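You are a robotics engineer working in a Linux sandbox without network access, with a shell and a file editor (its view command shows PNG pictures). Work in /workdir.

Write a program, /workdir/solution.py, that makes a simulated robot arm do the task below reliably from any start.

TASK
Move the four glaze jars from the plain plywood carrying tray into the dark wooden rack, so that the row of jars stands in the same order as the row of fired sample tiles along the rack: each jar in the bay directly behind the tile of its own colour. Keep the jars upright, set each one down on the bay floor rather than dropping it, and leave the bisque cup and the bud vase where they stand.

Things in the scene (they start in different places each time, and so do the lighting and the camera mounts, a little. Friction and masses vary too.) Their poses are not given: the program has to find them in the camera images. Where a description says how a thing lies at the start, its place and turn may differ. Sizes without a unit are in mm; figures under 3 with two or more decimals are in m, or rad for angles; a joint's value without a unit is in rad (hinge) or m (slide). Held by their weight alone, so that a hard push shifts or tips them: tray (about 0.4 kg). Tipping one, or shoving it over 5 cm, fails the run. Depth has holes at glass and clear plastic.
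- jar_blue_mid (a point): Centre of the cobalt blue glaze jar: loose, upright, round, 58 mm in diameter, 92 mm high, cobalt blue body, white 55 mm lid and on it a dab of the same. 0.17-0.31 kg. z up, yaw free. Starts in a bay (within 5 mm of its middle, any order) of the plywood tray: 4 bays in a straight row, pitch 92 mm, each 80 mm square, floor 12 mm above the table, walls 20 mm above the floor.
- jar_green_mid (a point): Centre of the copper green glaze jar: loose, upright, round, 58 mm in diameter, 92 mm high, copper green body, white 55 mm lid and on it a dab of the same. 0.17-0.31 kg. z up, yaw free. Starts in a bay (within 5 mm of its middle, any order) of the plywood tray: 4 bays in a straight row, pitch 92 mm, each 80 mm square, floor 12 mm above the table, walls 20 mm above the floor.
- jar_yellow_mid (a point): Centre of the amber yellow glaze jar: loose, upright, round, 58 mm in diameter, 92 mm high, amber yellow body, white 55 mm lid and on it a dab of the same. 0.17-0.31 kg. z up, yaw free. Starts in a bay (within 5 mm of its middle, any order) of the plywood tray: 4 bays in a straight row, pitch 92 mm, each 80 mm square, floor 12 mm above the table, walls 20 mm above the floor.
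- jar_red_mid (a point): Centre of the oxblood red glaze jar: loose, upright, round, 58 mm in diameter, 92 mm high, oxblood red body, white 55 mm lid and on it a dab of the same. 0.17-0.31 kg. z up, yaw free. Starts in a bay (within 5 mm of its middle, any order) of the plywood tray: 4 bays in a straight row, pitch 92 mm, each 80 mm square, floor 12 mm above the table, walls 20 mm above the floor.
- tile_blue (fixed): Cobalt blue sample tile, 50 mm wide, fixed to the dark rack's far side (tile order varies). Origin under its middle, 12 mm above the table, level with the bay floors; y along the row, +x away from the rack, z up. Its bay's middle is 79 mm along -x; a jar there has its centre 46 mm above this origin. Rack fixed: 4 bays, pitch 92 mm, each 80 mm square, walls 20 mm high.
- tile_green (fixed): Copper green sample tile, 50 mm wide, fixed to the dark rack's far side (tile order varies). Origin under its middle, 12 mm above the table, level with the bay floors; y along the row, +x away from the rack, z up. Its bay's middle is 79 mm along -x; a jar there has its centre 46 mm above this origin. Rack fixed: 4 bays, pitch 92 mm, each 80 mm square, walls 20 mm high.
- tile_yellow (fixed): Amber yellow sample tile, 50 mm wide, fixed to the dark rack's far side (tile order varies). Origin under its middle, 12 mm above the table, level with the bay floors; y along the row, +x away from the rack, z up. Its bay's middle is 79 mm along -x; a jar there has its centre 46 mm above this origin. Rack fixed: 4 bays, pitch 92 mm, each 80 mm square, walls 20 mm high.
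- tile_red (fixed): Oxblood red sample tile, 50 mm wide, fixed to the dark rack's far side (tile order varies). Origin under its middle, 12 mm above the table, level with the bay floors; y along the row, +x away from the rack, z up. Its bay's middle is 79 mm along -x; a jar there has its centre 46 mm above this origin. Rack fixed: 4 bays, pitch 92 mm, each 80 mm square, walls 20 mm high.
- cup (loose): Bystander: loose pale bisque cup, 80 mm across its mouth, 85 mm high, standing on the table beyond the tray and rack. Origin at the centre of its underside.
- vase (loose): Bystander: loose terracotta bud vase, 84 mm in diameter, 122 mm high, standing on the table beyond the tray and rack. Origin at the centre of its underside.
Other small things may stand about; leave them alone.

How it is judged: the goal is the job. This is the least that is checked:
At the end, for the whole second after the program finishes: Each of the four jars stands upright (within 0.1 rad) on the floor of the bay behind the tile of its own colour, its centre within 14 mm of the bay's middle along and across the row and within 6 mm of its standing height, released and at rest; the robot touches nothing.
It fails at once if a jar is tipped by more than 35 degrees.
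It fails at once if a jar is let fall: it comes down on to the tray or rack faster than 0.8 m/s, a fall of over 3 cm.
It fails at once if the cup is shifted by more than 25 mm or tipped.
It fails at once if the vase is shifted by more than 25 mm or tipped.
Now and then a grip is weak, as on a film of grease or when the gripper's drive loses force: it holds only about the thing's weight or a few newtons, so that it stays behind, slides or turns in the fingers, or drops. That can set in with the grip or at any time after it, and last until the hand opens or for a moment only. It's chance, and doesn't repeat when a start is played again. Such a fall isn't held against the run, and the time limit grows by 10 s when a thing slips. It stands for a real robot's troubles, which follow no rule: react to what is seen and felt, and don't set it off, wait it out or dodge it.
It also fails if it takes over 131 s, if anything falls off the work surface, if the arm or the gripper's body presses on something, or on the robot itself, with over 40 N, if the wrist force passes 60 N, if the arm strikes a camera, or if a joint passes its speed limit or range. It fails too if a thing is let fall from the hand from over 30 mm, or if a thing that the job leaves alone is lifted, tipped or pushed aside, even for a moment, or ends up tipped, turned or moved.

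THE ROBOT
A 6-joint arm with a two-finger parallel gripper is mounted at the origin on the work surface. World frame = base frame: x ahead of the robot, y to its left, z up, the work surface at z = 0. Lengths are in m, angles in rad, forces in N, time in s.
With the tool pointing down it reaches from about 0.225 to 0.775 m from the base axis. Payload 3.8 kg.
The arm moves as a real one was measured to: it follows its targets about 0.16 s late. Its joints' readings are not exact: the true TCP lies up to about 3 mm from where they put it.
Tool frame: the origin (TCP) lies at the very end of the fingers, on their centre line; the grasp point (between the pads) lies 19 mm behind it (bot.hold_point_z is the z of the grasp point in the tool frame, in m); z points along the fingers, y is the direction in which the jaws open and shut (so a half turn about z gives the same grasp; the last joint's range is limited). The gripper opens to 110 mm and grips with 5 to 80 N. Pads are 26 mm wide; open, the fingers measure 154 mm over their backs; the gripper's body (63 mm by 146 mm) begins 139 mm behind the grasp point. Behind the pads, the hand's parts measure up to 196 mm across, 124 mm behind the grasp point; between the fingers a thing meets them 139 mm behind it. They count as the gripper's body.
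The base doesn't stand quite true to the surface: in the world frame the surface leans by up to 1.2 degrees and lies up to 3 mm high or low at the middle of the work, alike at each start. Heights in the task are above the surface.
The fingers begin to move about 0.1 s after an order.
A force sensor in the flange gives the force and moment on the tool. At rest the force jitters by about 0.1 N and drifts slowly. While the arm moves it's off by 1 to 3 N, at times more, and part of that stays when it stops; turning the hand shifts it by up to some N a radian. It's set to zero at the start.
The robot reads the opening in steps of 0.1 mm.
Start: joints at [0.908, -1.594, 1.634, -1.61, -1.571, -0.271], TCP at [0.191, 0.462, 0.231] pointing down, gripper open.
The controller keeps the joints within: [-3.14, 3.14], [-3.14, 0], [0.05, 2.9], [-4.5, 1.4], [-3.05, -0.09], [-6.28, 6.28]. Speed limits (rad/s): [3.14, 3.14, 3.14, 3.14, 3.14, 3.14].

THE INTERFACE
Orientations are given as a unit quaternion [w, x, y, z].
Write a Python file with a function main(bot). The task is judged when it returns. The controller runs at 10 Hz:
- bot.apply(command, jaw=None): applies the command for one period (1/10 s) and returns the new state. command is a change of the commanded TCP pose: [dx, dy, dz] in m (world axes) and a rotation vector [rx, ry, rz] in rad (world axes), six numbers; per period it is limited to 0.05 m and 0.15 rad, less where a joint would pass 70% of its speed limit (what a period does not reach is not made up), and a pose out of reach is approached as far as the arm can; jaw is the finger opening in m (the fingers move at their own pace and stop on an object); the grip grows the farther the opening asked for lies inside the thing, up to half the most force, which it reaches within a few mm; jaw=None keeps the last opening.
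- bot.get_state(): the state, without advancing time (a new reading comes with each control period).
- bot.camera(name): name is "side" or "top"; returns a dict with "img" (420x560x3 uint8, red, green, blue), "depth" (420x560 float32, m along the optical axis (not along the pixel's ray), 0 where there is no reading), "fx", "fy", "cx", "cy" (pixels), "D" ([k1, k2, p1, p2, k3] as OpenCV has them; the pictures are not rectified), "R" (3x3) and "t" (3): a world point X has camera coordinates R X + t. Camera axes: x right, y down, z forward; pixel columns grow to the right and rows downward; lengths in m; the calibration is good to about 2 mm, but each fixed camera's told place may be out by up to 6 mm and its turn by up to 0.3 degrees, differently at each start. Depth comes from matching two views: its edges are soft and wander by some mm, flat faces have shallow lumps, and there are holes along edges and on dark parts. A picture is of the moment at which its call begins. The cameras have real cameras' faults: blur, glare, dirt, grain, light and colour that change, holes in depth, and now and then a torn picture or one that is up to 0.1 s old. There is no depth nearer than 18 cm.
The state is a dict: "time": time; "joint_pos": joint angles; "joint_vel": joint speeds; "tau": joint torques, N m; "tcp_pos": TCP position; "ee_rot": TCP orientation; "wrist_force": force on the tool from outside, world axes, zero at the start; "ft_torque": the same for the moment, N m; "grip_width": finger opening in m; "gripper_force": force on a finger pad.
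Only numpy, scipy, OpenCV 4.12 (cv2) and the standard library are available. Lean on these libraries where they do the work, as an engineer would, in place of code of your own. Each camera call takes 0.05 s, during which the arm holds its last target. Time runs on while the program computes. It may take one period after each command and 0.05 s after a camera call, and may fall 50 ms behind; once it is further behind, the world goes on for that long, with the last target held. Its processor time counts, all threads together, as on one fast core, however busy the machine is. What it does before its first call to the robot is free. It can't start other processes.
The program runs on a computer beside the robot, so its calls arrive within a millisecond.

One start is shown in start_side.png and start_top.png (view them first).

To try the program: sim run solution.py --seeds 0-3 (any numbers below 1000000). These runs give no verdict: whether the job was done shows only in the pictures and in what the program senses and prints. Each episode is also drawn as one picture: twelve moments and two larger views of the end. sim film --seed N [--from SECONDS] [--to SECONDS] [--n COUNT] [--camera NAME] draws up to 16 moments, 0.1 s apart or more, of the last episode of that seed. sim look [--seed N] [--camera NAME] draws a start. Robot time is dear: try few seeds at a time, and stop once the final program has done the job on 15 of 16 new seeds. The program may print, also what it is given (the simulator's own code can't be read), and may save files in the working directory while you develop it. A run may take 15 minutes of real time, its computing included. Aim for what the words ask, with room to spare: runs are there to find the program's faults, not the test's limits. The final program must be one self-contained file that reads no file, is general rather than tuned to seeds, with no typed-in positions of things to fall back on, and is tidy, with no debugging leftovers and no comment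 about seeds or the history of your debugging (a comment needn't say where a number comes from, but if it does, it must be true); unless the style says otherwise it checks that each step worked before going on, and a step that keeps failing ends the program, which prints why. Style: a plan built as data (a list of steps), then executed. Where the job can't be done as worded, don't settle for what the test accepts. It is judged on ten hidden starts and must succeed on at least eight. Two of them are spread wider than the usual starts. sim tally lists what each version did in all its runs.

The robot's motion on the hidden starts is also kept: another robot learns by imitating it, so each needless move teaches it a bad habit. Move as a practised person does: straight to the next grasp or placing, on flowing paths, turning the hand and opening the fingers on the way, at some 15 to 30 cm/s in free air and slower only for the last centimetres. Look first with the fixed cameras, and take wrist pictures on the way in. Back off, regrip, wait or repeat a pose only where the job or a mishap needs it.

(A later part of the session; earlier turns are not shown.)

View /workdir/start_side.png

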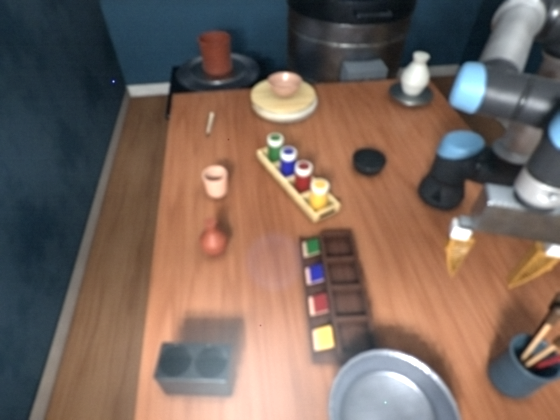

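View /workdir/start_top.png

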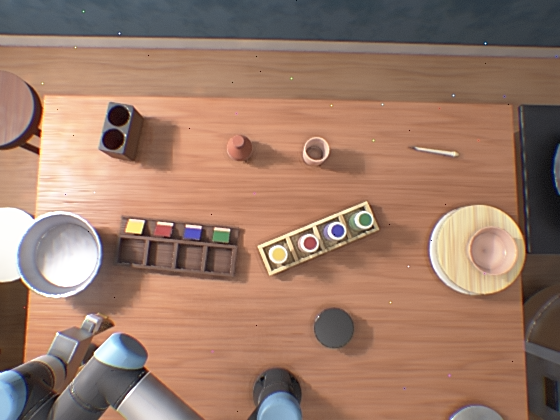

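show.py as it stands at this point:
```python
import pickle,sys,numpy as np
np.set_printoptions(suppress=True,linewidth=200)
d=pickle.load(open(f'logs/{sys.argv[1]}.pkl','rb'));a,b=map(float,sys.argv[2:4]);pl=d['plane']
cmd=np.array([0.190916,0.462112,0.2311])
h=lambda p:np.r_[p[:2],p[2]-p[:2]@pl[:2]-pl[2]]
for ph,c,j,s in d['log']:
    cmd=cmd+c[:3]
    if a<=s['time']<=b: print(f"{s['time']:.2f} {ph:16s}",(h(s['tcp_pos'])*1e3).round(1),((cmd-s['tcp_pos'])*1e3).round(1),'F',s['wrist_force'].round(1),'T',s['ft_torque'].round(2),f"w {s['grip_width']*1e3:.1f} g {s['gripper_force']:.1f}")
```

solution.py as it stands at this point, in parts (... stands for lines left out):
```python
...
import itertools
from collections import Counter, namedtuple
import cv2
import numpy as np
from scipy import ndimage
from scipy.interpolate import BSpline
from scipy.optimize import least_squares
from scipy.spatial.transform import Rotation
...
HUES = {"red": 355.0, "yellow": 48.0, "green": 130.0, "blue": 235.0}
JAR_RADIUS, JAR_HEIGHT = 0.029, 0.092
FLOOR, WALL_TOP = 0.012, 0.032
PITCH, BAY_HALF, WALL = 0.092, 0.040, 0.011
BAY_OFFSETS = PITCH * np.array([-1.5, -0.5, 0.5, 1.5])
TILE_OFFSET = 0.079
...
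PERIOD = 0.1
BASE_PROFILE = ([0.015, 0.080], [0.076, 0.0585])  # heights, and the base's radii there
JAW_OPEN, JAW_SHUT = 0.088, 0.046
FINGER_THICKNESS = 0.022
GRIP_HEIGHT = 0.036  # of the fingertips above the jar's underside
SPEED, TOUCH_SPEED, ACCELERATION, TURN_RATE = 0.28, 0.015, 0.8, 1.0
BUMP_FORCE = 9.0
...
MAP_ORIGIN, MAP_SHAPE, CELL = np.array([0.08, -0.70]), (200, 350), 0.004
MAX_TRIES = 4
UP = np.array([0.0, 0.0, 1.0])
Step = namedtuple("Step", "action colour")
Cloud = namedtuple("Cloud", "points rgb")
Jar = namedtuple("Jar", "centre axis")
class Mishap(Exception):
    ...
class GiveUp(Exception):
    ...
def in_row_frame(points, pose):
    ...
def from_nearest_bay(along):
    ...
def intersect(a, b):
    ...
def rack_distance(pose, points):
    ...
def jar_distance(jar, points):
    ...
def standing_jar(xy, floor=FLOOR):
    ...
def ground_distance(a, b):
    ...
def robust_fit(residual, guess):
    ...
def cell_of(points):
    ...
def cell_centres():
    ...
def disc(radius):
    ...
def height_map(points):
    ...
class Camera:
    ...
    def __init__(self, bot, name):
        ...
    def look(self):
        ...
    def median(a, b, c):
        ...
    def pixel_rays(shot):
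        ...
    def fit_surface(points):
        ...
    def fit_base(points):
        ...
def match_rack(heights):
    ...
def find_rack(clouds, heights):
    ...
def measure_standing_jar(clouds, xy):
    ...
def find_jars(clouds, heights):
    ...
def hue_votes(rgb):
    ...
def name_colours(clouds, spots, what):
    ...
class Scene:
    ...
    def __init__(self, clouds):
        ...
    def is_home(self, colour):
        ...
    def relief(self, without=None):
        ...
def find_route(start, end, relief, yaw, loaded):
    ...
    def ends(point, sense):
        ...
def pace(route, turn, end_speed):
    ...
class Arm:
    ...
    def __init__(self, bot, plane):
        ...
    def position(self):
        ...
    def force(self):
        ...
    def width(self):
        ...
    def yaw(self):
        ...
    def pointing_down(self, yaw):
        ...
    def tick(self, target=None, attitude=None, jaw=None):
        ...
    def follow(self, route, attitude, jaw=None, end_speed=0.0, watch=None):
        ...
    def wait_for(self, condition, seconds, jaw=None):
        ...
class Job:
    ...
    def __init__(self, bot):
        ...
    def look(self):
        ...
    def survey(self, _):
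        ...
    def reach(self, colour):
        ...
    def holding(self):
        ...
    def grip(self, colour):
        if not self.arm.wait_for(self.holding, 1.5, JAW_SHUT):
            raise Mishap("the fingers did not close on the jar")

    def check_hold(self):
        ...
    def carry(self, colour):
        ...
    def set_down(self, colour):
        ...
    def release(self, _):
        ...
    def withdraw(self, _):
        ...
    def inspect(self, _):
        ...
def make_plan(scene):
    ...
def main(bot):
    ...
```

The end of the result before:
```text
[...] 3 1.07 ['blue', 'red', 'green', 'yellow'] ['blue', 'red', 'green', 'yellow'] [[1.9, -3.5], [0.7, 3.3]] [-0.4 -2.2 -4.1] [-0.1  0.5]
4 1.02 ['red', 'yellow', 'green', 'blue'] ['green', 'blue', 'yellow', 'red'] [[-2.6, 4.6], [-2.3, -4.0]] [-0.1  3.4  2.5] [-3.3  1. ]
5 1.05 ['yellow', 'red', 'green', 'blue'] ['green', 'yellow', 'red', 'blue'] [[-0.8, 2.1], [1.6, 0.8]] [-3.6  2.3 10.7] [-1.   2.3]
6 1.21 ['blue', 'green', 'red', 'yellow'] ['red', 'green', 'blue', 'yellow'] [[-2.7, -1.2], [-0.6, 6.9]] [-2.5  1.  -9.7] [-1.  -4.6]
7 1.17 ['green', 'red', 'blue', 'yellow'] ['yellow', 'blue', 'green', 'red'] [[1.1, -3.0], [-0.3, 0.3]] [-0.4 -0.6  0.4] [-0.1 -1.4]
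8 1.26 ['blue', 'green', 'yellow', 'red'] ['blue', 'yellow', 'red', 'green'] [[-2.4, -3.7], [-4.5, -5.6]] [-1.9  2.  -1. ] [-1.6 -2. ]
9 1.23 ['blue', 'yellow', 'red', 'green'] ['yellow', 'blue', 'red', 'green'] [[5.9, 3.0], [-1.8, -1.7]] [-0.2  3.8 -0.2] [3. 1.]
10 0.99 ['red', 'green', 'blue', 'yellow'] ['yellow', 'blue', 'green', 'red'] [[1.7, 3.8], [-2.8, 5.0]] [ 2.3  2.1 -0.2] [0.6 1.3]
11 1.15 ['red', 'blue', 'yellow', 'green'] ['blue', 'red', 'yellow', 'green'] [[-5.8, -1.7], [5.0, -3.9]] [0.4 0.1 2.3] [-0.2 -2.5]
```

```bash
cd /workdir; cat solution.py wrap.py > dev.py; time sim run dev.py --seeds 0-1; ls pics; python3 show.py $(ls -tr logs | head -1 | cut -c1-5) 0 16
```

```text
seed 0: ran (6.04 s, 0.14 s of it while the program computed)
  peaks (forces smoothed over 0.04 s; joint_speed as a share of its limit): {'wrist_N': 9.71, 'joint_speed': 0.27}
  printed:
    Step(action='carry', colour='red') the hand met something on its way
    log 1653b t 4.7
seed 1: ran (6.77 s, 0.17 s of it while the program computed)
  peaks (forces smoothed over 0.04 s; joint_speed as a share of its limit): {'wrist_N': 4.09, 'joint_speed': 0.27}
  printed:
    Step(action='carry', colour='green') the hand met something on its way
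    log ce23f t 5.5
seed 0 drawn, picture: /workdir/pics/film_14_0.png
seed 1 drawn, picture: /workdir/pics/film_14_1.png
2 run
film_14_0.png
film_14_1.png
0.54 reach:red        [191.1 461.8 234.1] [ 2. -3.  0.] F [-0.5  0.2 -0.2] T [ 0.04  0.05 -0.  ] w 110.5 g 0.0
0.64 reach:red        [192.8 459.4 234. ] [  7.1 -10.4   0.1] F [-0.8  1.4  0.2] T [ 0.14  0.09 -0.  ] w 92.6 g 0.0
0.74 reach:red        [197.6 452.3 234. ] [ 13.3 -19.7   0.2] F [-1.8  1.4 -0.5] T [0.19 0.13 0.  ] w 88.6 g 0.0
0.84 reach:red        [206.7 439.3 234.1] [ 19.4 -29.    0. ] F [-1.3  0.8 -0.3] T [0.17 0.14 0.  ] w 88.1 g 0.0
0.94 reach:red        [219.6 421.  233.7] [ 22.  -33.4  -3.6] F [-1.2 -0.1 -0.1] T [0.09 0.06 0.  ] w 88.0 g 0.0
1.04 reach:red        [234.3 399.7 231.2] [ 22.4 -34.4  -8.5] F [-0.9  1.2  0.9] T [ 0.05  0.04 -0.  ] w 88.0 g 0.0
1.14 reach:red        [249.3 377.8 225.5] [ 22.  -34.1 -12.7] F [-0.6  0.9  0.3] T [ 0.01  0.03 -0.  ] w 88.0 g 0.0
1.24 reach:red        [264.1 356.  217.2] [ 21.5 -33.4 -15.8] F [-1.8  1.2  0.3] T [0.01 0.04 0.  ] w 88.0 g 0.0
1.34 reach:red        [278.6 334.7 206.9] [ 21.  -32.7 -18. ] F [-1.4  0.6 -0.8] T [-0.01  0.03 -0.01] w 88.0 g 0.0
1.44 reach:red        [292.7 313.9 195.1] [ 20.7 -32.2 -19.3] F [-0.9 -0.3  0. ] T [0.01 0.03 0.01] w 88.0 g 0.0
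1.54 reach:red        [306.7 293.3 182.6] [ 20.8 -32.4 -18.9] F [-1.9  1.1 -0.3] T [ 0.02  0.07 -0.  ] w 88.0 g 0.0
1.64 reach:red        [320.7 272.6 170.3] [ 21.3 -33.  -17.5] F [-0.8  0.7  1.1] T [0.03 0.05 0.  ] w 88.0 g 0.0
1.74 reach:red        [335.  251.6 158.9] [ 21.8 -33.8 -15.1] F [-1.2  1.1 -0.3] T [0.05 0.05 0.  ] w 88.0 g 0.0
1.84 reach:red        [349.5 230.1 149.1] [ 22.5 -34.7 -11.6] F [-2.5  0.7 -0.8] T [ 0.04  0.11 -0.  ] w 88.0 g 0.0
1.94 reach:red        [364.5 208.  141.7] [ 23.1 -35.6  -6.4] F [-1.4  0.9 -1. ] T [ 0.06  0.1  -0.01] w 88.0 g 0.0
2.04 reach:red        [379.7 185.7 137.1] [ 21.7 -33.5  -5.7] F [-1.6  0.7 -0.7] T [0.   0.06 0.  ] w 88.0 g 0.0
2.14 reach:red        [393.8 164.9 132.8] [ 16.5 -25.8 -10.8] F [-2.3  0.7  0.3] T [-0.1  -0.01  0.  ] w 88.0 g 0.0
2.24 reach:red        [404.6 148.7 125.4] [ 10.7 -17.  -17.9] F [-1.8 -0.6  1.1] T [-0.12 -0.02 -0.  ] w 88.0 g 0.0
2.34 reach:red        [411.8 137.9 113.6] [  5.   -8.5 -25.3] F [-1.4  0.1  0.3] T [-0.12 -0.02 -0.01] w 88.0 g 0.0
2.44 reach:red        [415.3 132.4  97.7] [  1.5  -2.9 -24.2] F [-2.   0.5 -0.6] T [-0.07  0.02 -0.01] w 88.0 g 0.0
2.54 reach:red        [416.5 130.4  82.3] [  0.3  -0.9 -19.2] F [-3.3  0.1 -0.3] T [-0.01  0.06 -0.01] w 88.0 g 0.0
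2.64 reach:red        [416.7 129.7  69.9] [  0.1  -0.3 -14.2] F [-2.   0.2 -0.5] T [ 0.    0.06 -0.  ] w 88.0 g 0.0
2.74 reach:red        [416.8 129.5  60.7] [  0.   -0.1 -10.2] F [-2.4  0.6 -1. ] T [ 0.01  0.1  -0.01] w 88.0 g 0.0
2.84 reach:red        [416.7 129.5  54.2] [ 0.1 -0.  -6.2] F [-2.4 -0.  -0.4] T [ 0.01  0.09 -0.01] w 88.0 g 0.0
2.94 grip:red         [416.8 129.5  50.3] [ 0.   0.  -2.3] F [-1.5  0.7 -0.1] T [0.02 0.07 0.  ] w 88.0 g 0.0
3.04 grip:red         [416.7 129.5  48.7] [ 0.1  0.  -0.7] F [-2.1  0.8 -0.1] T [0.03 0.06 0.  ] w 62.0 g 0.0
3.14 grip:red         [416.8 129.5  48.4] [-0.   0.  -0.4] F [-5.8  0.3  9.3] T [-0.04  1.49 -0.01] w 55.2 g 40.0
3.24 carry:red        [416.8 129.5  48.6] [ 0.  -0.   3.3] F [-1.7  0.4 -2.3] T [ 0.02  0.02 -0.  ] w 55.2 g 40.0
3.34 carry:red        [416.6 129.5  50.1] [ 0.1 -0.   1.8] F [-2.3  0.2 -2. ] T [ 0.03  0.07 -0.01] w 55.2 g 40.0
3.44 carry:red        [416.7 129.5  51.2] [0.1 0.  0.6] F [-2.7  0.3 -2.1] T [ 0.02  0.1  -0.01] w 55.2 g 40.0
3.54 carry:red        [416.7 129.5  51.6] [ 0.1 -0.   0.3] F [-2.9  0.5 -2.2] T [ 0.03  0.1  -0.01] w 55.2 g 40.0
3.64 carry:red        [416.7 129.5  51.7] [ 0.1 -0.   0.2] F [-2.9  0.3 -2.4] T [ 0.02  0.1  -0.01] w 55.2 g 40.0
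3.74 carry:red        [416.7 129.5  51.7] [ 0.1 -0.   0.1] F [-3.   0.4 -2.3] T [ 0.03  0.1  -0.  ] w 55.2 g 40.0
3.84 carry:red        [416.7 129.5  51.8] [ 0.1 -0.   0.1] F [-3.   0.3 -2.5] T [ 0.04  0.09 -0.01] w 55.2 g 40.0
3.94 carry:red        [416.6 129.5  51.8] [ 0.1 -0.   0.1] F [-2.9  0.6 -2.6] T [ 0.03  0.1  -0.  ] w 55.2 g 40.0
4.04 carry:red        [416.7 129.5  51.8] [ 0.1 -0.   0.1] F [-2.7  0.6 -2.4] T [ 0.03  0.09 -0.01] w 55.2 g 40.0
4.14 carry:red        [416.7 129.5  51.8] [ 0.1 -0.   0.1] F [-3.1  0.4 -2.5] T [ 0.03  0.1  -0.01] w 55.2 g 40.0
4.24 carry:red        [416.7 129.5  51.8] [ 0.1 -0.   0.1] F [-3.   0.5 -2.1] T [ 0.02  0.1  -0.01] w 55.2 g 40.0
4.34 carry:red        [416.7 129.5  51.8] [ 0.1 -0.   0.1] F [-2.9  0.5 -2.3] T [ 0.02  0.1  -0.01] w 55.2 g 40.0
4.44 carry:red        [416.7 129.5  51.8] [ 0.1 -0.   0.1] F [-2.7  0.4 -2.4] T [ 0.03  0.1  -0.01] w 55.2 g 40.0
4.54 carry:red        [416.6 129.5  51.8] [ 0.1 -0.   0.1] F [-3.   0.5 -2.3] T [ 0.03  0.1  -0.  ] w 55.2 g 40.0
4.64 carry:red        [416.7 129.5  51.8] [ 0.1 -0.   0.1] F [-2.7  0.4 -2.3] T [ 0.03  0.1  -0.01] w 55.2 g 40.0
4.74 carry:red        [416.7 129.5  51.8] [ 0.1 -0.   0.1] F [-3.   0.5 -2.4] T [ 0.03  0.1  -0.  ] w 55.2 g 40.0

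real	0m28.365s
user	0m0.073s
sys	0m0.025s
```

```bash
cd /workdir; python3 - <<'E'
s=open('solution.py').read()
s=s.replace('''        if not self.arm.wait_for(self.holding, 1.5, JAW_SHUT):''','''        for opening in (0.072, 0.064, 0.059, 0.056):
            self.arm.tick(jaw=opening)
        if not self.arm.wait_for(self.holding, 1.5, JAW_SHUT):''')
open('solution.py','w').write(s)
E
cat solution.py wrap.py > dev.py; time sim run dev.py --seeds 0-1;  python3 show.py 1653b 2.6 15
```

```text
seed 0: ran (29.42 s, 0.12 s of it while the program computed)
  peaks (forces smoothed over 0.04 s; joint_speed as a share of its limit): {'wrist_N': 37.56, 'joint_speed': 0.31}
  printed:
    red [ 0.1 -4.1 46. ]
    blue [-2.  -3.9 46. ]
    yellow [ 2.1 -6.7 46. ]
    green [ 2.1 -3.8 46. ]
    log 1653b t 28.1
seed 1: ran (31.46 s, 0.16 s of it while the program computed)
  peaks (forces smoothed over 0.04 s; joint_speed as a share of its limit): {'wrist_N': 27.27, 'joint_speed': 0.27}
  printed:
    green [ 4.8  4.9 46. ]
    red [ 0.1 -0.4 46. ]
    yellow [ 0.9  3.9 46. ]
    blue [ 0.2  1.2 46. ]
    log ce23f t 30.2
seed 0 drawn, picture: /workdir/pics/film_16_0.png
seed 1 drawn, picture: /workdir/pics/film_16_1.png
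2 run
2.62 reach:red        [416.7 129.7  69.9] [  0.1  -0.3 -14.2] F [-2.2  0.4 -0.4] T [ 0.01  0.07 -0.  ] w 88.0 g 0.0
2.72 reach:red        [416.8 129.5  60.7] [  0.   -0.1 -10.2] F [-2.5  1.2 -1.1] T [ 0.02  0.1  -0.01] w 88.0 g 0.0
2.82 reach:red        [416.7 129.5  54.2] [ 0.1 -0.  -6.2] F [-2.3  0.2 -0.2] T [ 0.01  0.08 -0.01] w 88.0 g 0.0
2.92 grip:red         [416.8 129.5  50.3] [ 0.   0.  -2.3] F [-1.9  0.5 -0.4] T [0.02 0.08 0.  ] w 88.0 g 0.0
3.02 grip:red         [416.7 129.5  48.7] [ 0.1  0.  -0.7] F [-2.3  0.1  0.1] T [0.03 0.07 0.  ] w 74.7 g 0.0
3.12 grip:red         [416.8 129.5  48.2] [ 0.   0.  -0.2] F [-1.5  0.4 -0.3] T [ 0.03  0.06 -0.  ] w 65.4 g 0.0
3.22 grip:red         [416.8 129.5  48.1] [ 0.  -0.  -0.1] F [-2.1  0.4  0.3] T [ 0.04  0.22 -0.  ] w 59.8 g 0.3
3.32 grip:red         [416.8 129.5  48. ] [ 0. -0. -0.] F [-2.1  0.3  0.5] T [ 0.03  0.15 -0.  ] w 56.6 g 6.5
3.42 carry:red        [416.6 129.5  48.3] [ 0.2 -0.   3.6] F [-2.1  0.4 -2.3] T [ 0.02  0.08 -0.  ] w 55.2 g 40.0
3.52 carry:red        [416.5 129.5  51. ] [ 0.3  0.  12.4] F [-2.6  0.8 -3.6] T [ 0.03  0.1  -0.01] w 55.2 g 40.0
3.62 carry:red        [416.5 129.4  58.8] [ 0.3 -1.1 18.6] F [-2.7 -0.2 -4.3] T [ 0.02  0.1  -0.01] w 55.2 g 40.0
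3.72 carry:red        [416.9 128.   70. ] [ 0.7 -8.9 15.5] F [-2.6  1.1 -2.7] T [ 0.2   0.08 -0.  ] w 55.2 g 40.0
3.82 carry:red        [417.6 121.8  79.8] [  1.4 -20.8  10.7] F [-1.4  1.7 -1.7] T [ 0.29  0.08 -0.01] w 55.2 g 40.0
3.92 carry:red        [418.8 108.   86.5] [  2.2 -33.    5.6] F [-2.5  2.6 -2.5] T [0.32 0.11 0.  ] w 55.2 g 40.0
4.02 carry:red        [420.6  86.9  90. ] [  2.5 -39.3   2.1] F [-3.1  2.8 -1.4] T [0.2  0.09 0.  ] w 55.2 g 40.0
4.12 carry:red        [422.7  61.7  91.3] [  2.5 -41.5   0.8] F [-1.8 -0.1 -1.9] T [ 0.07  0.07 -0.01] w 55.2 g 40.0
4.22 carry:red        [424.8  35.1  91.7] [  2.5 -42.2   0.4] F [-1.9  0.  -1.3] T [ 0.05  0.07 -0.01] w 55.2 g 40.0
4.32 carry:red        [427.    8.   91.9] [  2.5 -42.4   0.3] F [-3.1  1.2 -2.2] T [ 0.05  0.12 -0.01] w 55.2 g 40.0
4.42 carry:red        [429.1 -19.3  91.9] [  2.5 -42.6   0.3] F [-3.6  1.4 -2. ] T [ 0.05  0.09 -0.  ] w 55.2 g 40.0
4.52 carry:red        [431.2 -46.6  91.9] [  2.5 -42.6   0.2] F [-3.2  0.7 -2.5] T [0.03 0.11 0.  ] w 55.2 g 40.0
4.62 carry:red        [433.3 -73.9  91.9] [  2.5 -42.7   0.2] F [-3.7  0.2 -2.2] T [ 0.04  0.13 -0.01] w 55.2 g 40.0
4.72 carry:red        [ 435.4 -101.2   92. ] [  2.5 -42.7   0.2] F [-3.7  0.1 -2. ] T [ 0.03  0.11 -0.  ] w 55.2 g 40.0
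4.82 carry:red        [ 437.5 -128.6   92. ] [  2.5 -42.7   0.1] F [-3.3  0.2 -2.6] T [ 0.02  0.11 -0.01] w 55.2 g 40.0
4.92 carry:red        [ 439.6 -155.9   92. ] [  2.5 -42.8   0.1] F [-2.9  0.7 -1.8] T [ 0.04  0.1  -0.01] w 55.2 g 40.0
5.02 carry:red        [ 441.7 -183.3   92.1] [  2.6 -42.8   0.1] F [-3.5  0.1 -2.3] T [ 0.03  0.13 -0.  ] w 55.2 g 40.0
5.12 carry:red        [ 443.8 -210.7   92.1] [  2.6 -42.8   0. ] F [-4.9  0.4 -2.5] T [ 0.03  0.13 -0.01] w 55.2 g 40.0
5.22 carry:red        [ 445.9 -237.9   92. ] [  2.4 -40.8  -1.5] F [-3.1 -0.6 -1.4] T [-0.02  0.11 -0.  ] w 55.2 g 40.0
5.32 carry:red        [ 447.8 -263.5   90.8] [  1.9 -32.4  -4.8] F [-3.9 -0.6 -3.1] T [-0.15  0.13 -0.  ] w 55.2 g 40.0
5.42 carry:red        [ 449.1 -283.9   87.5] [  1.2 -20.3  -9.3] F [-4.7 -0.8 -2.3] T [-0.26  0.13 -0.01] w 55.2 g 40.0
5.52 carry:red        [ 449.9 -296.8   81.3] [  0.5  -8.  -13.7] F [-4.6 -2.  -0.7] T [-0.26  0.11 -0.01] w 55.2 g 40.0
5.62 carry:red        [ 450.1 -302.2   72.5] [  0.2  -2.6 -12.7] F [-4.9 -0.1 -1.7] T [-0.1   0.15 -0.01] w 55.2 g 40.0
5.72 carry:red        [ 450.2 -304.    64.3] [  0.2  -0.9 -10. ] F [-3.5 -0.6 -2. ] T [-0.03  0.11 -0.01] w 55.2 g 40.0
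5.82 carry:red        [ 450.2 -304.5   57.9] [ 0.1 -0.4 -6.9] F [-4.3  0.3 -2.1] T [ 0.01  0.14 -0.01] w 55.2 g 40.0
5.92 set_down:red     [ 450.2 -304.6   53.4] [ 0.1 -0.2 -3.9] F [-3.8 -0.7 -1.9] T [-0.01  0.12 -0.01] w 55.2 g 40.0
6.02 set_down:red     [ 450.2 -304.7   50.7] [ 0.1 -0.2 -2.7] F [-4.3  0.5 -1.9] T [ 0.02  0.13 -0.01] w 55.2 g 40.0
6.12 set_down:red     [ 450.3 -304.8   49. ] [ 0.1 -0.  -2.5] F [-7.   3.  11.8] T [0.79 0.93 0.  ] w 55.2 g 40.0
6.22 set_down:red     [ 450.8 -305.3   48.8] [-0.4  0.5  0.1] F [-8.4  4.2 20.2] T [ 1.37  1.53 -0.01] w 55.2 g 40.0
6.32 release:red      [ 450.7 -305.2   49.1] [-0.4  0.4 -0.1] F [-3.8 -0.2  4.5] T [-0.09 -0.02  0.  ] w 55.2 g 40.0
6.42 release:red      [ 450.4 -304.9   48.9] [-0.   0.   0.1] F [-4.   0.1 -0.3] T [ 0.02  0.13 -0.01] w 78.7 g 0.0
6.52 reach:green      [ 450.3 -304.8   49.2] [ 0.  -0.   3.8] F [-4.2 -0.2 -0.6] T [ 0.01  0.13 -0.01] w 86.8 g 0.0
6.62 reach:green      [ 450.2 -304.7   52.1] [ 0.1 -0.1 12.8] F [-4.5  0.6 -1.3] T [ 0.03  0.15 -0.  ] w 87.9 g 0.0
6.72 reach:green      [ 450.2 -304.7   60.6] [ 0.1 -0.1 24.2] F [-4.1 -0.2 -1.6] T [ 0.03  0.16 -0.01] w 88.0 g 0.0
6.82 reach:green      [ 450.4 -304.6   75.9] [-0.1  2.1 30.5] F [-4.1 -0.5 -1.8] T [-0.04  0.15 -0.  ] w 88.0 g 0.0
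6.92 reach:green      [ 450.5 -303.1   94.8] [-0.6  9.3 26.3] F [-5.1 -0.7  0.3] T [-0.12  0.14 -0.01] w 88.0 g 0.0
7.02 reach:green      [ 450.4 -297.   111.6] [-1.  18.6 19.1] F [-4.2 -1.4  0.1] T [-0.17  0.14 -0.02] w 88.0 g 0.0
7.12 reach:green      [ 450.  -284.6  123.8] [-1.4 30.3 11. ] F [-4.3 -0.9  0.9] T [-0.2   0.13 -0.  ] w 88.0 g 0.0
7.22 reach:green      [ 449.5 -265.1  131. ] [-1.8 38.7  3.9] F [-4.4 -0.6  0.3] T [-0.14  0.14 -0.01] w 88.0 g 0.0
7.32 reach:green      [ 448.8 -240.2  133.9] [-2.1 41.7  1. ] F [-3.8 -0.4  0.2] T [-0.06  0.13 -0.02] w 88.0 g 0.0
7.42 reach:green      [ 447.9 -213.2  134.8] [-2.2 42.6  0.1] F [-5.2 -0.5 -0. ] T [-0.03  0.16 -0.02] w 88.0 g 0.0
7.52 reach:green      [ 447.  -185.5  135.1] [-2.3 42.9 -0.2] F [-3.7 -0.3 -0.3] T [-0.01  0.13 -0.01] w 88.0 g 0.0
7.62 reach:green      [ 446.1 -157.7  135.1] [-2.3 43.  -0.3] F [-3.6 -0.3 -0.7] T [-0.    0.11 -0.01] w 88.0 g 0.0
7.72 reach:green      [ 445.2 -129.8  135.1] [-2.3 43.  -0.3] F [-3.6  0.1 -0.6] T [ 0.    0.12 -0.02] w 88.0 g 0.0
7.82 reach:green      [ 444.3 -102.   135.1] [-2.4 43.  -0.2] F [-3.3 -0.2 -0.4] T [-0.03  0.12 -0.03] w 88.0 g 0.0
7.92 reach:green      [443.3 -74.1 135.1] [-2.4 43.  -0.2] F [-3.7  1.6  0.3] T [ 0.01  0.12 -0.01] w 88.0 g 0.0
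8.02 reach:green      [442.4 -46.2 135.1] [-2.4 43.1 -0.2] F [-3.4 -0.8 -0.4] T [ 0.01  0.1  -0.01] w 88.0 g 0.0
8.12 reach:green      [441.5 -18.4 135.1] [-2.4 43.1 -0.2] F [-3.8 -0.2  0.1] T [-0.01  0.11 -0.02] w 88.0 g 0.0
8.22 reach:green      [440.5   9.5 135. ] [-2.4 43.2 -0.2] F [-3.8  0.5 -0.1] T [ 0.02  0.12 -0.  ] w 88.0 g 0.0
8.32 reach:green      [439.5  37.4 135. ] [-2.4 43.2 -0.2] F [-2.9 -0.6 -0. ] T [-0.    0.09 -0.01] w 88.0 g 0.0
8.42 reach:green      [438.6  65.2 135. ] [-2.4 43.3 -0.1] F [-3.4 -0.5  0.3] T [-0.    0.11 -0.01] w 88.0 g 0.0
8.52 reach:green      [437.6  93.1 135. ] [-2.4 43.3 -0.2] F [-3.5 -0.2 -0.2] T [-0.02  0.1  -0.02] w 88.0 g 0.0
8.62 reach:green      [436.6 120.9 135.1] [-2.4 43.4 -0.3] F [-2.6 -1.6 -0.8] T [-0.01  0.09 -0.02] w 88.0 g 0.0
8.72 reach:green      [435.7 148.4 134.7] [-2.3 39.6 -4.3] F [-2.  -0.3  1. ] T [ 0.06  0.08 -0.02] w 88.0 g 0.0
8.82 reach:green      [434.8 173.3 131.8] [ -1.9  30.  -11.1] F [-2.9  1.6 -0.3] T [ 0.19  0.09 -0.  ] w 88.0 g 0.0
8.92 reach:green      [434.  192.3 124.6] [ -1.4  19.5 -18.7] F [-2.9  0.8  1.5] T [ 0.17  0.1  -0.01] w 88.0 g 0.0
9.02 reach:green      [433.5 204.7 112.4] [ -0.9   9.3 -25.7] F [-3.1  0.9  0.8] T [ 0.19  0.11 -0.01] w 88.0 g 0.0
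9.12 reach:green      [433.1 210.8  96.4] [ -0.5   3.2 -24. ] F [-2.9  0.3  0.6] T [ 0.11  0.09 -0.  ] w 88.0 g 0.0
9.22 reach:green      [432.8 213.   81.1] [ -0.2   0.9 -18.8] F [-3.  -0.2 -0.8] T [ 0.05  0.09 -0.01] w 88.0 g 0.0
9.32 reach:green      [432.6 213.7  69. ] [ -0.1   0.3 -13.9] F [-2.4  0.7 -0.4] T [0.04 0.08 0.  ] w 88.0 g 0.0
9.42 reach:green      [432.5 213.9  60. ] [ 0.   0.1 -9.9] F [-2.7 -0.2 -0.3] T [ 0.    0.1  -0.01] w 88.0 g 0.0
9.52 reach:green      [432.5 214.   53.8] [ 0.   0.  -5.8] F [-2.5  0.1 -0.7] T [ 0.    0.08 -0.01] w 88.0 g 0.0
9.62 grip:green       [432.5 214.   50.1] [ 0.1  0.  -2.1] F [-2.2 -0.  -0.1] T [ 0.    0.08 -0.02] w 88.0 g 0.0
9.72 grip:green       [432.5 214.   48.6] [ 0.1  0.  -0.6] F [-2.7 -0.4 -0.1] T [-0.01  0.09 -0.02] w 74.7 g 0.0
9.82 grip:green       [432.5 214.   48.2] [ 0.   0.  -0.2] F [-2.3 -0.3  0.2] T [-0.01  0.08 -0.01] w 65.4 g 0.0
9.92 grip:green       [432.5 214.   48. ] [ 0.1 -0.  -0. ] F [-3.3 -0.1  0.9] T [ 0.04  0.34 -0.01] w 59.8 g 0.4
10.02 grip:green       [432.5 214.   48. ] [ 0.1 -0.  -0. ] F [-3.6 -0.6  1.8] T [-0.01  0.37 -0.01] w 56.5 g 6.4
10.12 carry:green      [432.4 214.   48.3] [0.2 0.  3.6] F [-2.  -0.4 -1.8] T [-0.01  0.07 -0.02] w 55.2 g 40.0
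10.22 carry:green      [432.2 213.9  50.9] [ 0.3  0.1 12.5] F [-2.8 -0.2 -3.4] T [-0.01  0.09 -0.01] w 55.2 g 40.0
10.32 carry:green      [432.3 213.8  58.8] [ 0.3 -0.9 18.8] F [-2.6 -0.2 -3. ] T [ 0.03  0.09 -0.  ] w 55.2 g 40.0
10.42 carry:green      [432.6 212.6  70.2] [ 0.1 -8.6 15.8] F [-2.5  1.4 -1.6] T [ 0.18  0.07 -0.  ] w 55.2 g 40.0
10.52 carry:green      [432.9 206.5  80.2] [  0.2 -20.4  10.7] F [-2.6  1.8 -1.9] T [ 0.29  0.09 -0.01] w 55.2 g 40.0
10.62 carry:green      [433.2 192.9  86.9] [  0.3 -32.7   5.2] F [-2.4  1.6 -1.3] T [ 0.3   0.1  -0.01] w 55.2 g 40.0
10.72 carry:green      [433.8 171.9  90.2] [  0.2 -39.1   1.9] F [-2.7  0.9  0.2] T [ 0.15  0.08 -0.01] w 55.2 g 40.0
10.82 carry:green      [434.4 146.7  91.4] [  0.1 -41.4   0.6] F [-3.2 -0.4 -1.7] T [ 0.07  0.09 -0.01] w 55.2 g 40.0
10.92 carry:green      [435.  119.9  91.8] [  0.1 -42.1   0.3] F [-2.2  0.3 -2.4] T [ 0.05  0.1  -0.  ] w 55.2 g 40.0
11.02 carry:green      [435.5  92.7  91.9] [  0.  -42.3   0.2] F [-3.   0.  -1.6] T [ 0.02  0.11 -0.01] w 55.2 g 40.0
11.12 carry:green      [436.1  65.3  91.9] [  0.  -42.4   0.2] F [-4.5 -0.3 -2.4] T [ 0.03  0.13 -0.01] w 55.2 g 40.0
11.22 carry:green      [436.6  38.1  91.9] [ -0.1 -40.6  -0.9] F [-5.2  0.9 -3.5] T [-0.02  0.15 -0.01] w 55.2 g 40.0
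11.32 carry:green      [437.   12.5  90.9] [ -0.1 -32.5  -4.3] F [-4.4 -1.4 -1.7] T [-0.16  0.11 -0.  ] w 55.2 g 40.0
11.42 carry:green      [437.2  -8.   87.8] [ -0.2 -20.5  -9. ] F [-4.1 -2.1 -2.5] T [-0.24  0.12 -0.  ] w 55.2 g 40.0
11.52 carry:green      [437.3 -20.9  81.8] [ -0.2  -8.2 -13.7] F [-4.1 -1.2 -1.5] T [-0.24  0.13 -0.  ] w 55.2 g 40.0
11.62 carry:green      [437.2 -26.5  73.2] [ -0.1  -2.6 -13. ] F [-4.7 -0.7 -1.5] T [-0.1   0.15 -0.01] w 55.2 g 40.0
11.72 carry:green      [437.  -28.3  64.8] [  0.1  -0.8 -10.2] F [-3.7 -0.5 -1.8] T [-0.02  0.11 -0.  ] w 55.2 g 40.0
11.82 carry:green      [436.9 -28.9  58.2] [ 0.1 -0.3 -7.2] F [-4.2 -0.2 -2.2] T [ 0.01  0.13 -0.  ] w 55.2 g 40.0
11.92 set_down:green   [436.9 -29.   53.6] [ 0.1 -0.1 -4.1] F [-3.2  0.1 -1.6] T [ 0.01  0.12 -0.01] w 55.2 g 40.0
12.02 set_down:green   [436.9 -29.1  50.8] [ 0.2 -0.1 -2.8] F [-4.2 -0.7 -2.4] T [-0.01  0.14 -0.02] w 55.2 g 40.0
12.12 set_down:green   [436.9 -29.1  48.9] [ 0.1 -0.1 -2.4] F [-3.8  0.  -1.5] T [ 0.01  0.12 -0.02] w 55.2 g 40.0
12.22 set_down:green   [437.5 -29.3  48.1] [-0.5  0.2 -3.1] F [-12.2   3.   28. ] T [ 0.92  2.81 -0.  ] w 55.2 g 40.0
12.32 set_down:green   [438.1 -29.5  47.8] [-1.   0.4  0.2] F [-14.4   4.   35.8] T [ 1.13  3.52 -0.01] w 55.2 g 40.0
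12.42 release:green    [438.  -29.4  48.1] [-0.9  0.3 -0.1] F [-3.2 -0.1  6.7] T [-0.16 -0.43  0.01] w 55.2 g 40.0
12.52 release:green    [437.2 -29.2  47.9] [-0.1  0.   0.2] F [-3.8  0.4 -0.3] T [ 0.03  0.15 -0.  ] w 78.7 g 0.0
12.62 reach:yellow     [437.  -29.1  48.3] [ 0.  -0.   3.6] F [-3.9  0.2 -0.2] T [ 0.02  0.14 -0.  ] w 86.8 g 0.0
12.72 reach:yellow     [436.9 -29.1  51.1] [ 0.2 -0.1 12.3] F [-4.3  0.1 -1.8] T [ 0.02  0.15 -0.01] w 87.9 g 0.0
12.82 reach:yellow     [436.9 -29.1  59.3] [ 0.2 -0.1 23.3] F [-4.5 -0.2 -2. ] T [ 0.02  0.15 -0.01] w 88.0 g 0.0
12.92 reach:yellow     [437.2 -29.   74.1] [-0.1  1.6 30.3] F [-4.5 -0.9 -1.8] T [-0.05  0.16 -0.02] w 88.0 g 0.0
13.02 reach:yellow     [437.5 -27.7  92.9] [-0.4  8.1 26.7] F [-3.5 -1.9 -1. ] T [-0.13  0.14 -0.01] w 88.0 g 0.0
13.12 reach:yellow     [437.7 -22.2 109.8] [-0.5 16.8 19.8] F [-4.8 -0.6  0.4] T [-0.15  0.15 -0.01] w 88.0 g 0.0
13.22 reach:yellow     [437.8 -11.  122.4] [-0.5 27.8 12.2] F [-4.2 -1.7  0.4] T [-0.2   0.14 -0.01] w 88.0 g 0.0
13.32 reach:yellow     [438.    7.  130.2] [-0.5 37.2  4.7] F [-4.3 -1.7  0.8] T [-0.17  0.17 -0.01] w 88.0 g 0.0
13.42 reach:yellow     [438.2  30.7 133.5] [-0.6 40.9  1.4] F [-3.8  0.1  0.2] T [-0.05  0.16 -0.01] w 88.0 g 0.0
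13.52 reach:yellow     [438.4  56.9 134.6] [-0.7 42.1  0.3] F [-4.6  0.8 -0.1] T [-0.01  0.14 -0.01] w 88.0 g 0.0
13.62 reach:yellow     [438.5  84.  134.9] [-0.7 42.5 -0. ] F [-4.3 -0.1 -1.6] T [-0.02  0.14 -0.02] w 88.0 g 0.0
13.72 reach:yellow     [438.7 111.2 135. ] [-0.7 42.6 -0.1] F [-3.9  0.5 -0.8] T [ 0.01  0.12 -0.01] w 88.0 g 0.0
13.82 reach:yellow     [438.8 138.6 135.1] [-0.7 42.7 -0.2] F [-4.1 -1.2 -0.7] T [-0.    0.13 -0.02] w 88.0 g 0.0
13.92 reach:yellow     [439.  166.  135.1] [-0.7 42.8 -0.2] F [-4.1 -1.5 -0.7] T [-0.02  0.12 -0.02] w 88.0 g 0.0
14.02 reach:yellow     [439.1 193.3 135.2] [-0.7 42.8 -0.3] F [-3.6 -0.2 -0.2] T [ 0.    0.11 -0.02] w 88.0 g 0.0
14.12 reach:yellow     [439.3 220.7 135.2] [-0.7 42.8 -0.5] F [-2.4 -0.3  0.2] T [ 0.    0.1  -0.01] w 88.0 g 0.0
14.22 reach:yellow     [439.4 247.8 134.7] [-0.7 38.6 -4.7] F [-2.4  0.   0.3] T [ 0.07  0.1  -0.01] w 88.0 g 0.0
14.32 reach:yellow     [439.5 272.  131.7] [ -0.7  29.1 -11.3] F [-2.7  0.9  1.1] T [ 0.15  0.08 -0.01] w 88.0 g 0.0
14.42 reach:yellow     [439.4 290.5 124.3] [ -0.5  18.8 -18.7] F [-2.2  1.1  0.7] T [ 0.18  0.09 -0.01] w 88.0 g 0.0
14.52 reach:yellow     [439.3 302.5 112.2] [ -0.4   8.9 -25.3] F [-2.4  1.6  1.1] T [ 0.18  0.08 -0.01] w 88.0 g 0.0
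14.62 reach:yellow     [439.2 308.4  96.4] [ -0.3   3.  -23.7] F [-2.6  0.5 -0.1] T [ 0.11  0.1  -0.  ] w 88.0 g 0.0
14.72 reach:yellow     [439.  310.5  81.3] [ -0.1   0.9 -18.6] F [-2.7  0.2 -0.2] T [ 0.06  0.09 -0.01] w 88.0 g 0.0
14.82 reach:yellow     [438.9 311.1  69.3] [ -0.    0.3 -13.8] F [-2.8  0.4 -0.1] T [ 0.02  0.08 -0.02] w 88.0 g 0.0
14.92 reach:yellow     [438.8 311.3  60.4] [ 0.   0.1 -9.9] F [-2.3 -0.3 -0.9] T [ 0.01  0.08 -0.01] w 88.0 g 0.0

real	1m13.368s
user	0m0.049s
sys	0m0.010s
```

View /workdir/pics/film_16_0.png

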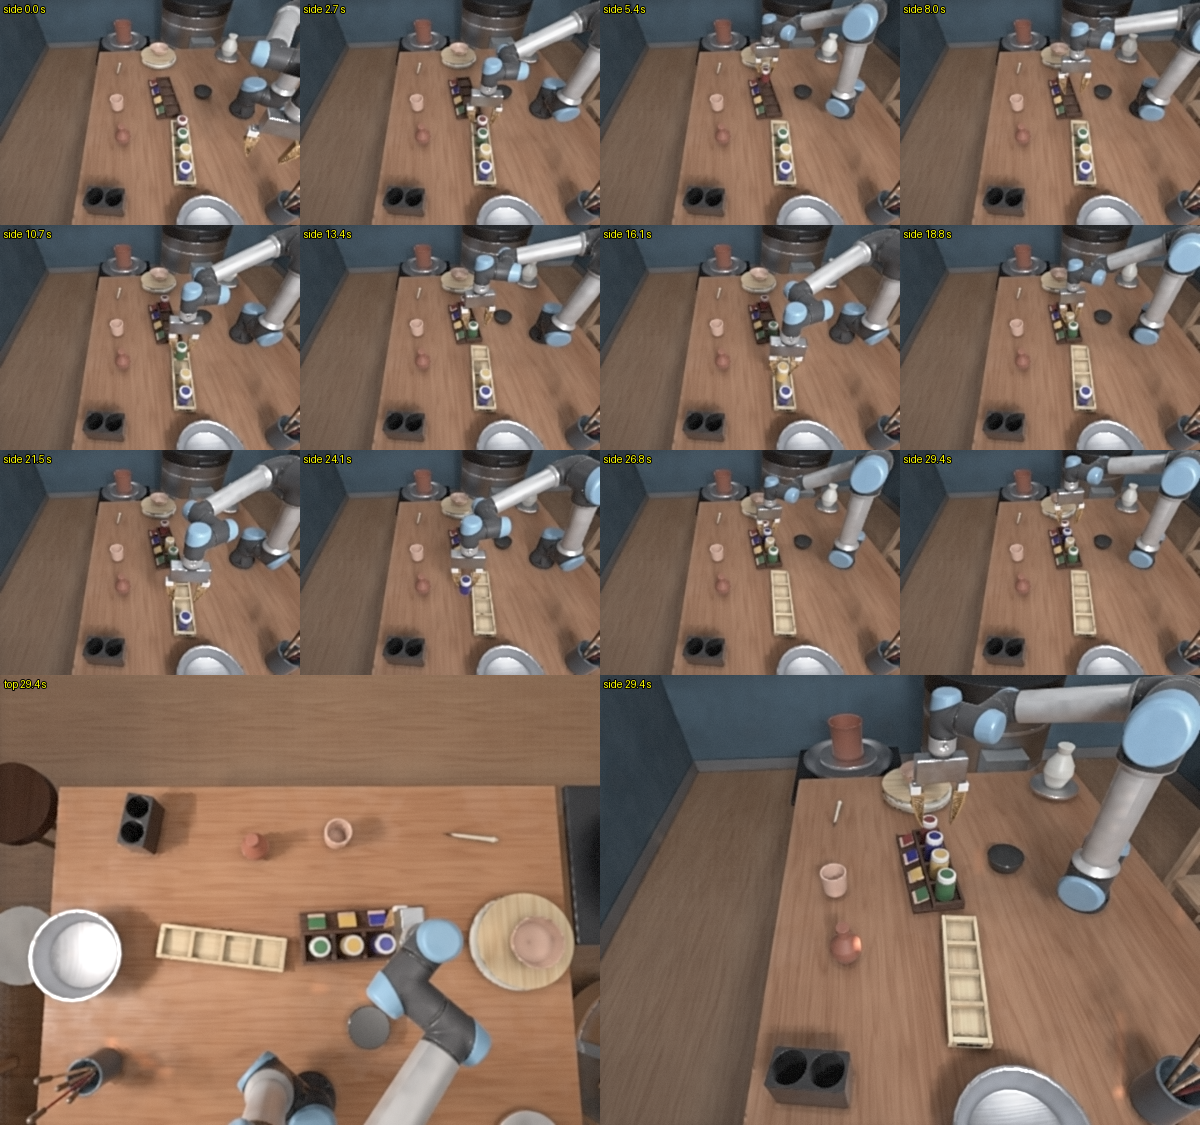

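```bash
cd /workdir; cat > ev.py <<'E'
import pickle,numpy as np,cv2,solution as S
class B:
    def __init__(s,d): s.d=d;s.i={'top':0,'side':0}
    def camera(s,n): s.i[n]+=1; return s.d[n][(s.i[n]-1)%len(s.d[n])]
    def get_state(s): return s.d['state']
def rgbfix(cam,shots,p,col,r):
    c=shots[0];img=np.median([s['img'] for s in shots],0).astype('f4')/255
    g=np.stack(np.mgrid[-40:41,-40:41],-1)*.001
    xy=g+p[:2]+cam.shift;X=np.dstack([xy,p[2]+xy@cam.plane[:2]+cam.plane[2]])
    K=np.array([[c['fx'],0,c['cx']],[0,c['fy'],c['cy']],[0,0,1]])
    uv=cv2.projectPoints(X.reshape(-1,3),cv2.Rodrigues(np.array(c['R']))[0],np.array(c['t']),K,np.array(c['D']))[0].reshape(81,81,2).astype('f4')
    h,s,v=cv2.split(cv2.cvtColor(cv2.remap(img,uv,None,1),cv2.COLOR_RGB2HSV))
    w=s*v*np.exp(-(((h-S.HUES[col]+180)%360-180)/25)**2)*(np.linalg.norm(g,axis=2)<r)
    m=(w>.5*np.median(w[34:47,34:47])).astype('u1');n,l=cv2.connectedComponents(m);return g[l==l[40,40]].mean(0)+p[:2]
if __name__=='__main__':
  R=[];T=[]
  for i in (0,2,3,4,5,6,7,8,9,10):
    d=pickle.load(open(f'data/s{i}.pkl','rb'));j=S.Job(B(d));j.survey(None);sc=j.scene;c=j.look()
    for k,jar in sc.jars.items():
        t=rgbfix(j.cameras[0],d['top'],jar.centre+S.UP*.046,k,.026)
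        R.append(np.r_[t,(S.measure_standing_jar({'s':c['top']},t).centre[:2]-t)*1e3,(S.measure_standing_jar({'s':c['side']},t).centre[:2]-t)*1e3])
    a=np.array([np.cos(sc.rack[2]),np.sin(sc.rack[2]),0])
    e=[(b+.079*a)[:2]-rgbfix(j.cameras[0],d['top'],b+.079*a+S.UP*.018,k,.04) for k,b in sc.bays.items()]
    print(sc.rack.round(2),(np.array(e)*1e3).round(1).tolist())
  R=np.array(R)
  for lo,hi in((-1,-.25),(-.25,0),(0,.25),(.25,1)):
    m=(R[:,1]>lo)&(R[:,1]<hi);print(lo,m.sum(),R[m,2:].mean(0).round(1),R[m,2:].std(0).round(1))
E
python3 ev.py
cat solution.py > dev.py; cat >> dev.py <<'E'
def main(bot):
    job=Job(bot);job.survey(None);c=make_plan(job.scene)[0].colour;job.reach(c);a=job.arm
    for j in (.07,.062,.058,.057,.0565,.056,.0555,.055,.054,.053,.052,.05,.054,.055,.056):
        o=[]
        for _ in range(4): a.tick(jaw=j);o.append(round(a.state['gripper_force'],1))
        print(j,o,round(a.width*1e3,1))
    for j in (.056,.055):
        o=[]
        for _ in range(10):
            a.tick(a.target-UP*.0007,jaw=j);o.append(round(float(a.force[2]),1))
            if o[-1]>40:break
        print(j,a.state['gripper_force'],o)
E
sim run dev.py --seeds 2-4 | grep -v drawn
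```

```text
[ 0.44 -0.17  0.05] [[4.0, 0.7], [4.8, -0.1], [4.0, 0.0], [6.3, 2.2]]
[ 0.56 -0.21 -0.11] [[4.5, 1.3], [4.9, 0.1], [4.3, -0.3], [4.1, 0.4]]
[ 0.47  0.31 -0.08] [[4.2, -0.4], [5.9, -0.7], [5.3, -1.7], [5.3, 1.2]]
[ 0.53 -0.2  -0.08] [[4.9, 0.2], [4.7, -1.3], [5.4, -0.5], [5.4, -0.6]]
[ 0.48  0.26 -0.11] [[6.1, 0.2], [6.1, -3.2], [5.9, -4.1], [6.4, -1.7]]
[ 0.5  -0.23 -0.04] [[4.4, -0.2], [4.3, 0.2], [4.0, -0.3], [3.4, -0.7]]
[0.47 0.33 0.08] [[5.3, -0.9], [5.2, 0.8], [5.1, 1.6], [4.8, -1.6]]
[ 0.47 -0.24 -0.03] [[4.1, 1.4], [3.6, 0.7], [3.8, -0.7], [4.3, -1.5]]
[0.54 0.19 0.1 ] [[5.3, 0.3], [7.3, -1.0], [5.8, 1.9], [-2.2, -4.6]]
[ 0.4  -0.2   0.08] [[4.4, 2.0], [5.2, 2.2], [4.7, 0.4], [3.0, 0.4]]
-1 6 [ 0.9 -2.7  1.9 -2.6] [1.1 1.9 2.8 2.6]
-0.25 10 [ 1.6 -2.3  1.4 -1.5] [1.9 1.5 2.4 1.9]
0 13 [ 1.2  0.5 -0.2 -0.3] [1.4 1.3 1.8 1.6]
0.25 11 [ 0.9  1.6 -0.7 -1.3] [1.6 2.2 1.2 3.4]
seed 2: ran (12.52 s, 0.12 s of it while the program computed)
  peaks (forces smoothed over 0.04 s; joint_speed as a share of its limit): {'wrist_N': 40.39, 'joint_speed': 0.33}
  printed:
    0.07 [0.0, 0.0, 0.0, 0.0] 70.1
    0.062 [0.0, 0.4, 0.5, 0.6] 62.0
    0.058 [0.6, 0.6, 0.6, 0.6] 58.0
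    0.057 [0.6, 1.7, 2.2, 2.3] 57.0
    0.0565 [2.3, 5.0, 5.3, 5.3] 56.6
    0.056 [5.3, 8.7, 9.0, 9.0] 56.2
    0.0555 [9.0, 12.9, 13.3, 13.3] 55.9
    0.055 [13.3, 19.9, 20.3, 20.3] 55.4
    0.054 [20.3, 40.0, 40.0, 40.0] 55.0
    0.053 [40.0, 40.0, 40.0, 40.0] 55.0
    0.052 [40.0, 40.0, 40.0, 40.0] 55.0
    0.05 [40.0, 40.0, 40.0, 40.0] 55.0
    0.054 [40.0, 40.0, 40.0, 40.0] 55.0
    0.055 [40.0, 20.7, 20.3, 20.3] 55.4
    0.056 [20.3, 9.6, 9.1, 9.0] 56.2
    0.056 10.396189312828028 [2.8, 8.2, 15.4, 19.6, 20.9, 20.3, 20.1, 20.8, 20.9, 21.8]
    0.055 20.864974370554343 [21.8, 34.2, 3.1, 2.2, 2.2, 2.3, 2.4, 2.3, 2.5, 2.7]
seed 3: ran (12.94 s, 0.14 s of it while the program computed)
  peaks (forces smoothed over 0.04 s; joint_speed as a share of its limit): {'wrist_N': 42.67, 'joint_speed': 0.34}
  printed:
    0.07 [0.0, 0.0, 0.0, 0.0] 70.1
    0.062 [0.0, 0.0, 0.0, 0.0] 62.0
    0.058 [0.0, 0.3, 0.3, 0.4] 58.0
    0.057 [0.4, 2.3, 2.6, 2.7] 57.0
    0.0565 [2.7, 4.6, 4.9, 4.9] 56.6
    0.056 [4.9, 7.8, 8.1, 8.1] 56.2
    0.0555 [8.1, 13.6, 14.0, 14.0] 55.9
    0.055 [14.0, 21.9, 22.2, 22.2] 55.5
    0.054 [22.2, 40.0, 40.0, 40.0] 55.0
    0.053 [40.0, 40.0, 40.0, 40.0] 55.0
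    0.052 [40.0, 40.0, 40.0, 40.0] 55.0
    0.05 [40.0, 40.0, 40.0, 40.0] 55.0
    0.054 [40.0, 40.0, 40.0, 40.0] 55.0
    0.055 [40.0, 22.7, 22.3, 22.2] 55.5
    0.056 [22.2, 8.7, 8.2, 8.1] 56.2
    0.056 10.067771316998915 [0.9, 6.6, 14.8, 16.6, 17.2, 17.0, 17.4, 17.8, 19.2, 18.7]
    0.055 8.605909972753807 [19.3, 37.1, 1.4, 0.4, 0.2, 0.5, 0.2, -0.1, 0.3, 0.3]
seed 4: ran (12.03 s, 0.13 s of it while the program computed)
  peaks (forces smoothed over 0.04 s; joint_speed as a share of its limit): {'wrist_N': 49.54, 'joint_speed': 0.33}
  printed:
    0.07 [0.0, 0.0, 0.0, 0.0] 70.1
    0.062 [0.0, 0.3, 0.5, 0.5] 62.0
    0.058 [0.5, 0.5, 0.5, 0.5] 58.0
    0.057 [0.6, 1.7, 2.2, 2.3] 57.0
    0.0565 [2.3, 5.6, 5.9, 5.9] 56.6
    0.056 [5.9, 9.7, 10.0, 10.0] 56.2
    0.0555 [10.0, 14.0, 14.3, 14.3] 55.9
    0.055 [14.3, 20.0, 20.4, 20.5] 55.4
    0.054 [20.5, 40.0, 40.0, 40.0] 55.0
    0.053 [40.0, 40.0, 40.0, 40.0] 55.0
    0.052 [40.0, 40.0, 40.0, 40.0] 55.0
    0.05 [40.0, 40.0, 40.0, 40.0] 55.0
    0.054 [40.0, 40.0, 40.0, 40.0] 55.0
    0.055 [40.0, 20.7, 20.4, 20.4] 55.4
    0.056 [20.4, 10.6, 10.0, 10.0] 56.2
    0.056 11.025571716963896 [2.1, 7.8, 13.1, 18.7, 21.4, 21.9, 22.0, 21.5, 22.2, 23.1]
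    0.055 23.28182647311536 [22.8, 32.5, 38.9, 42.7]
3 run
```

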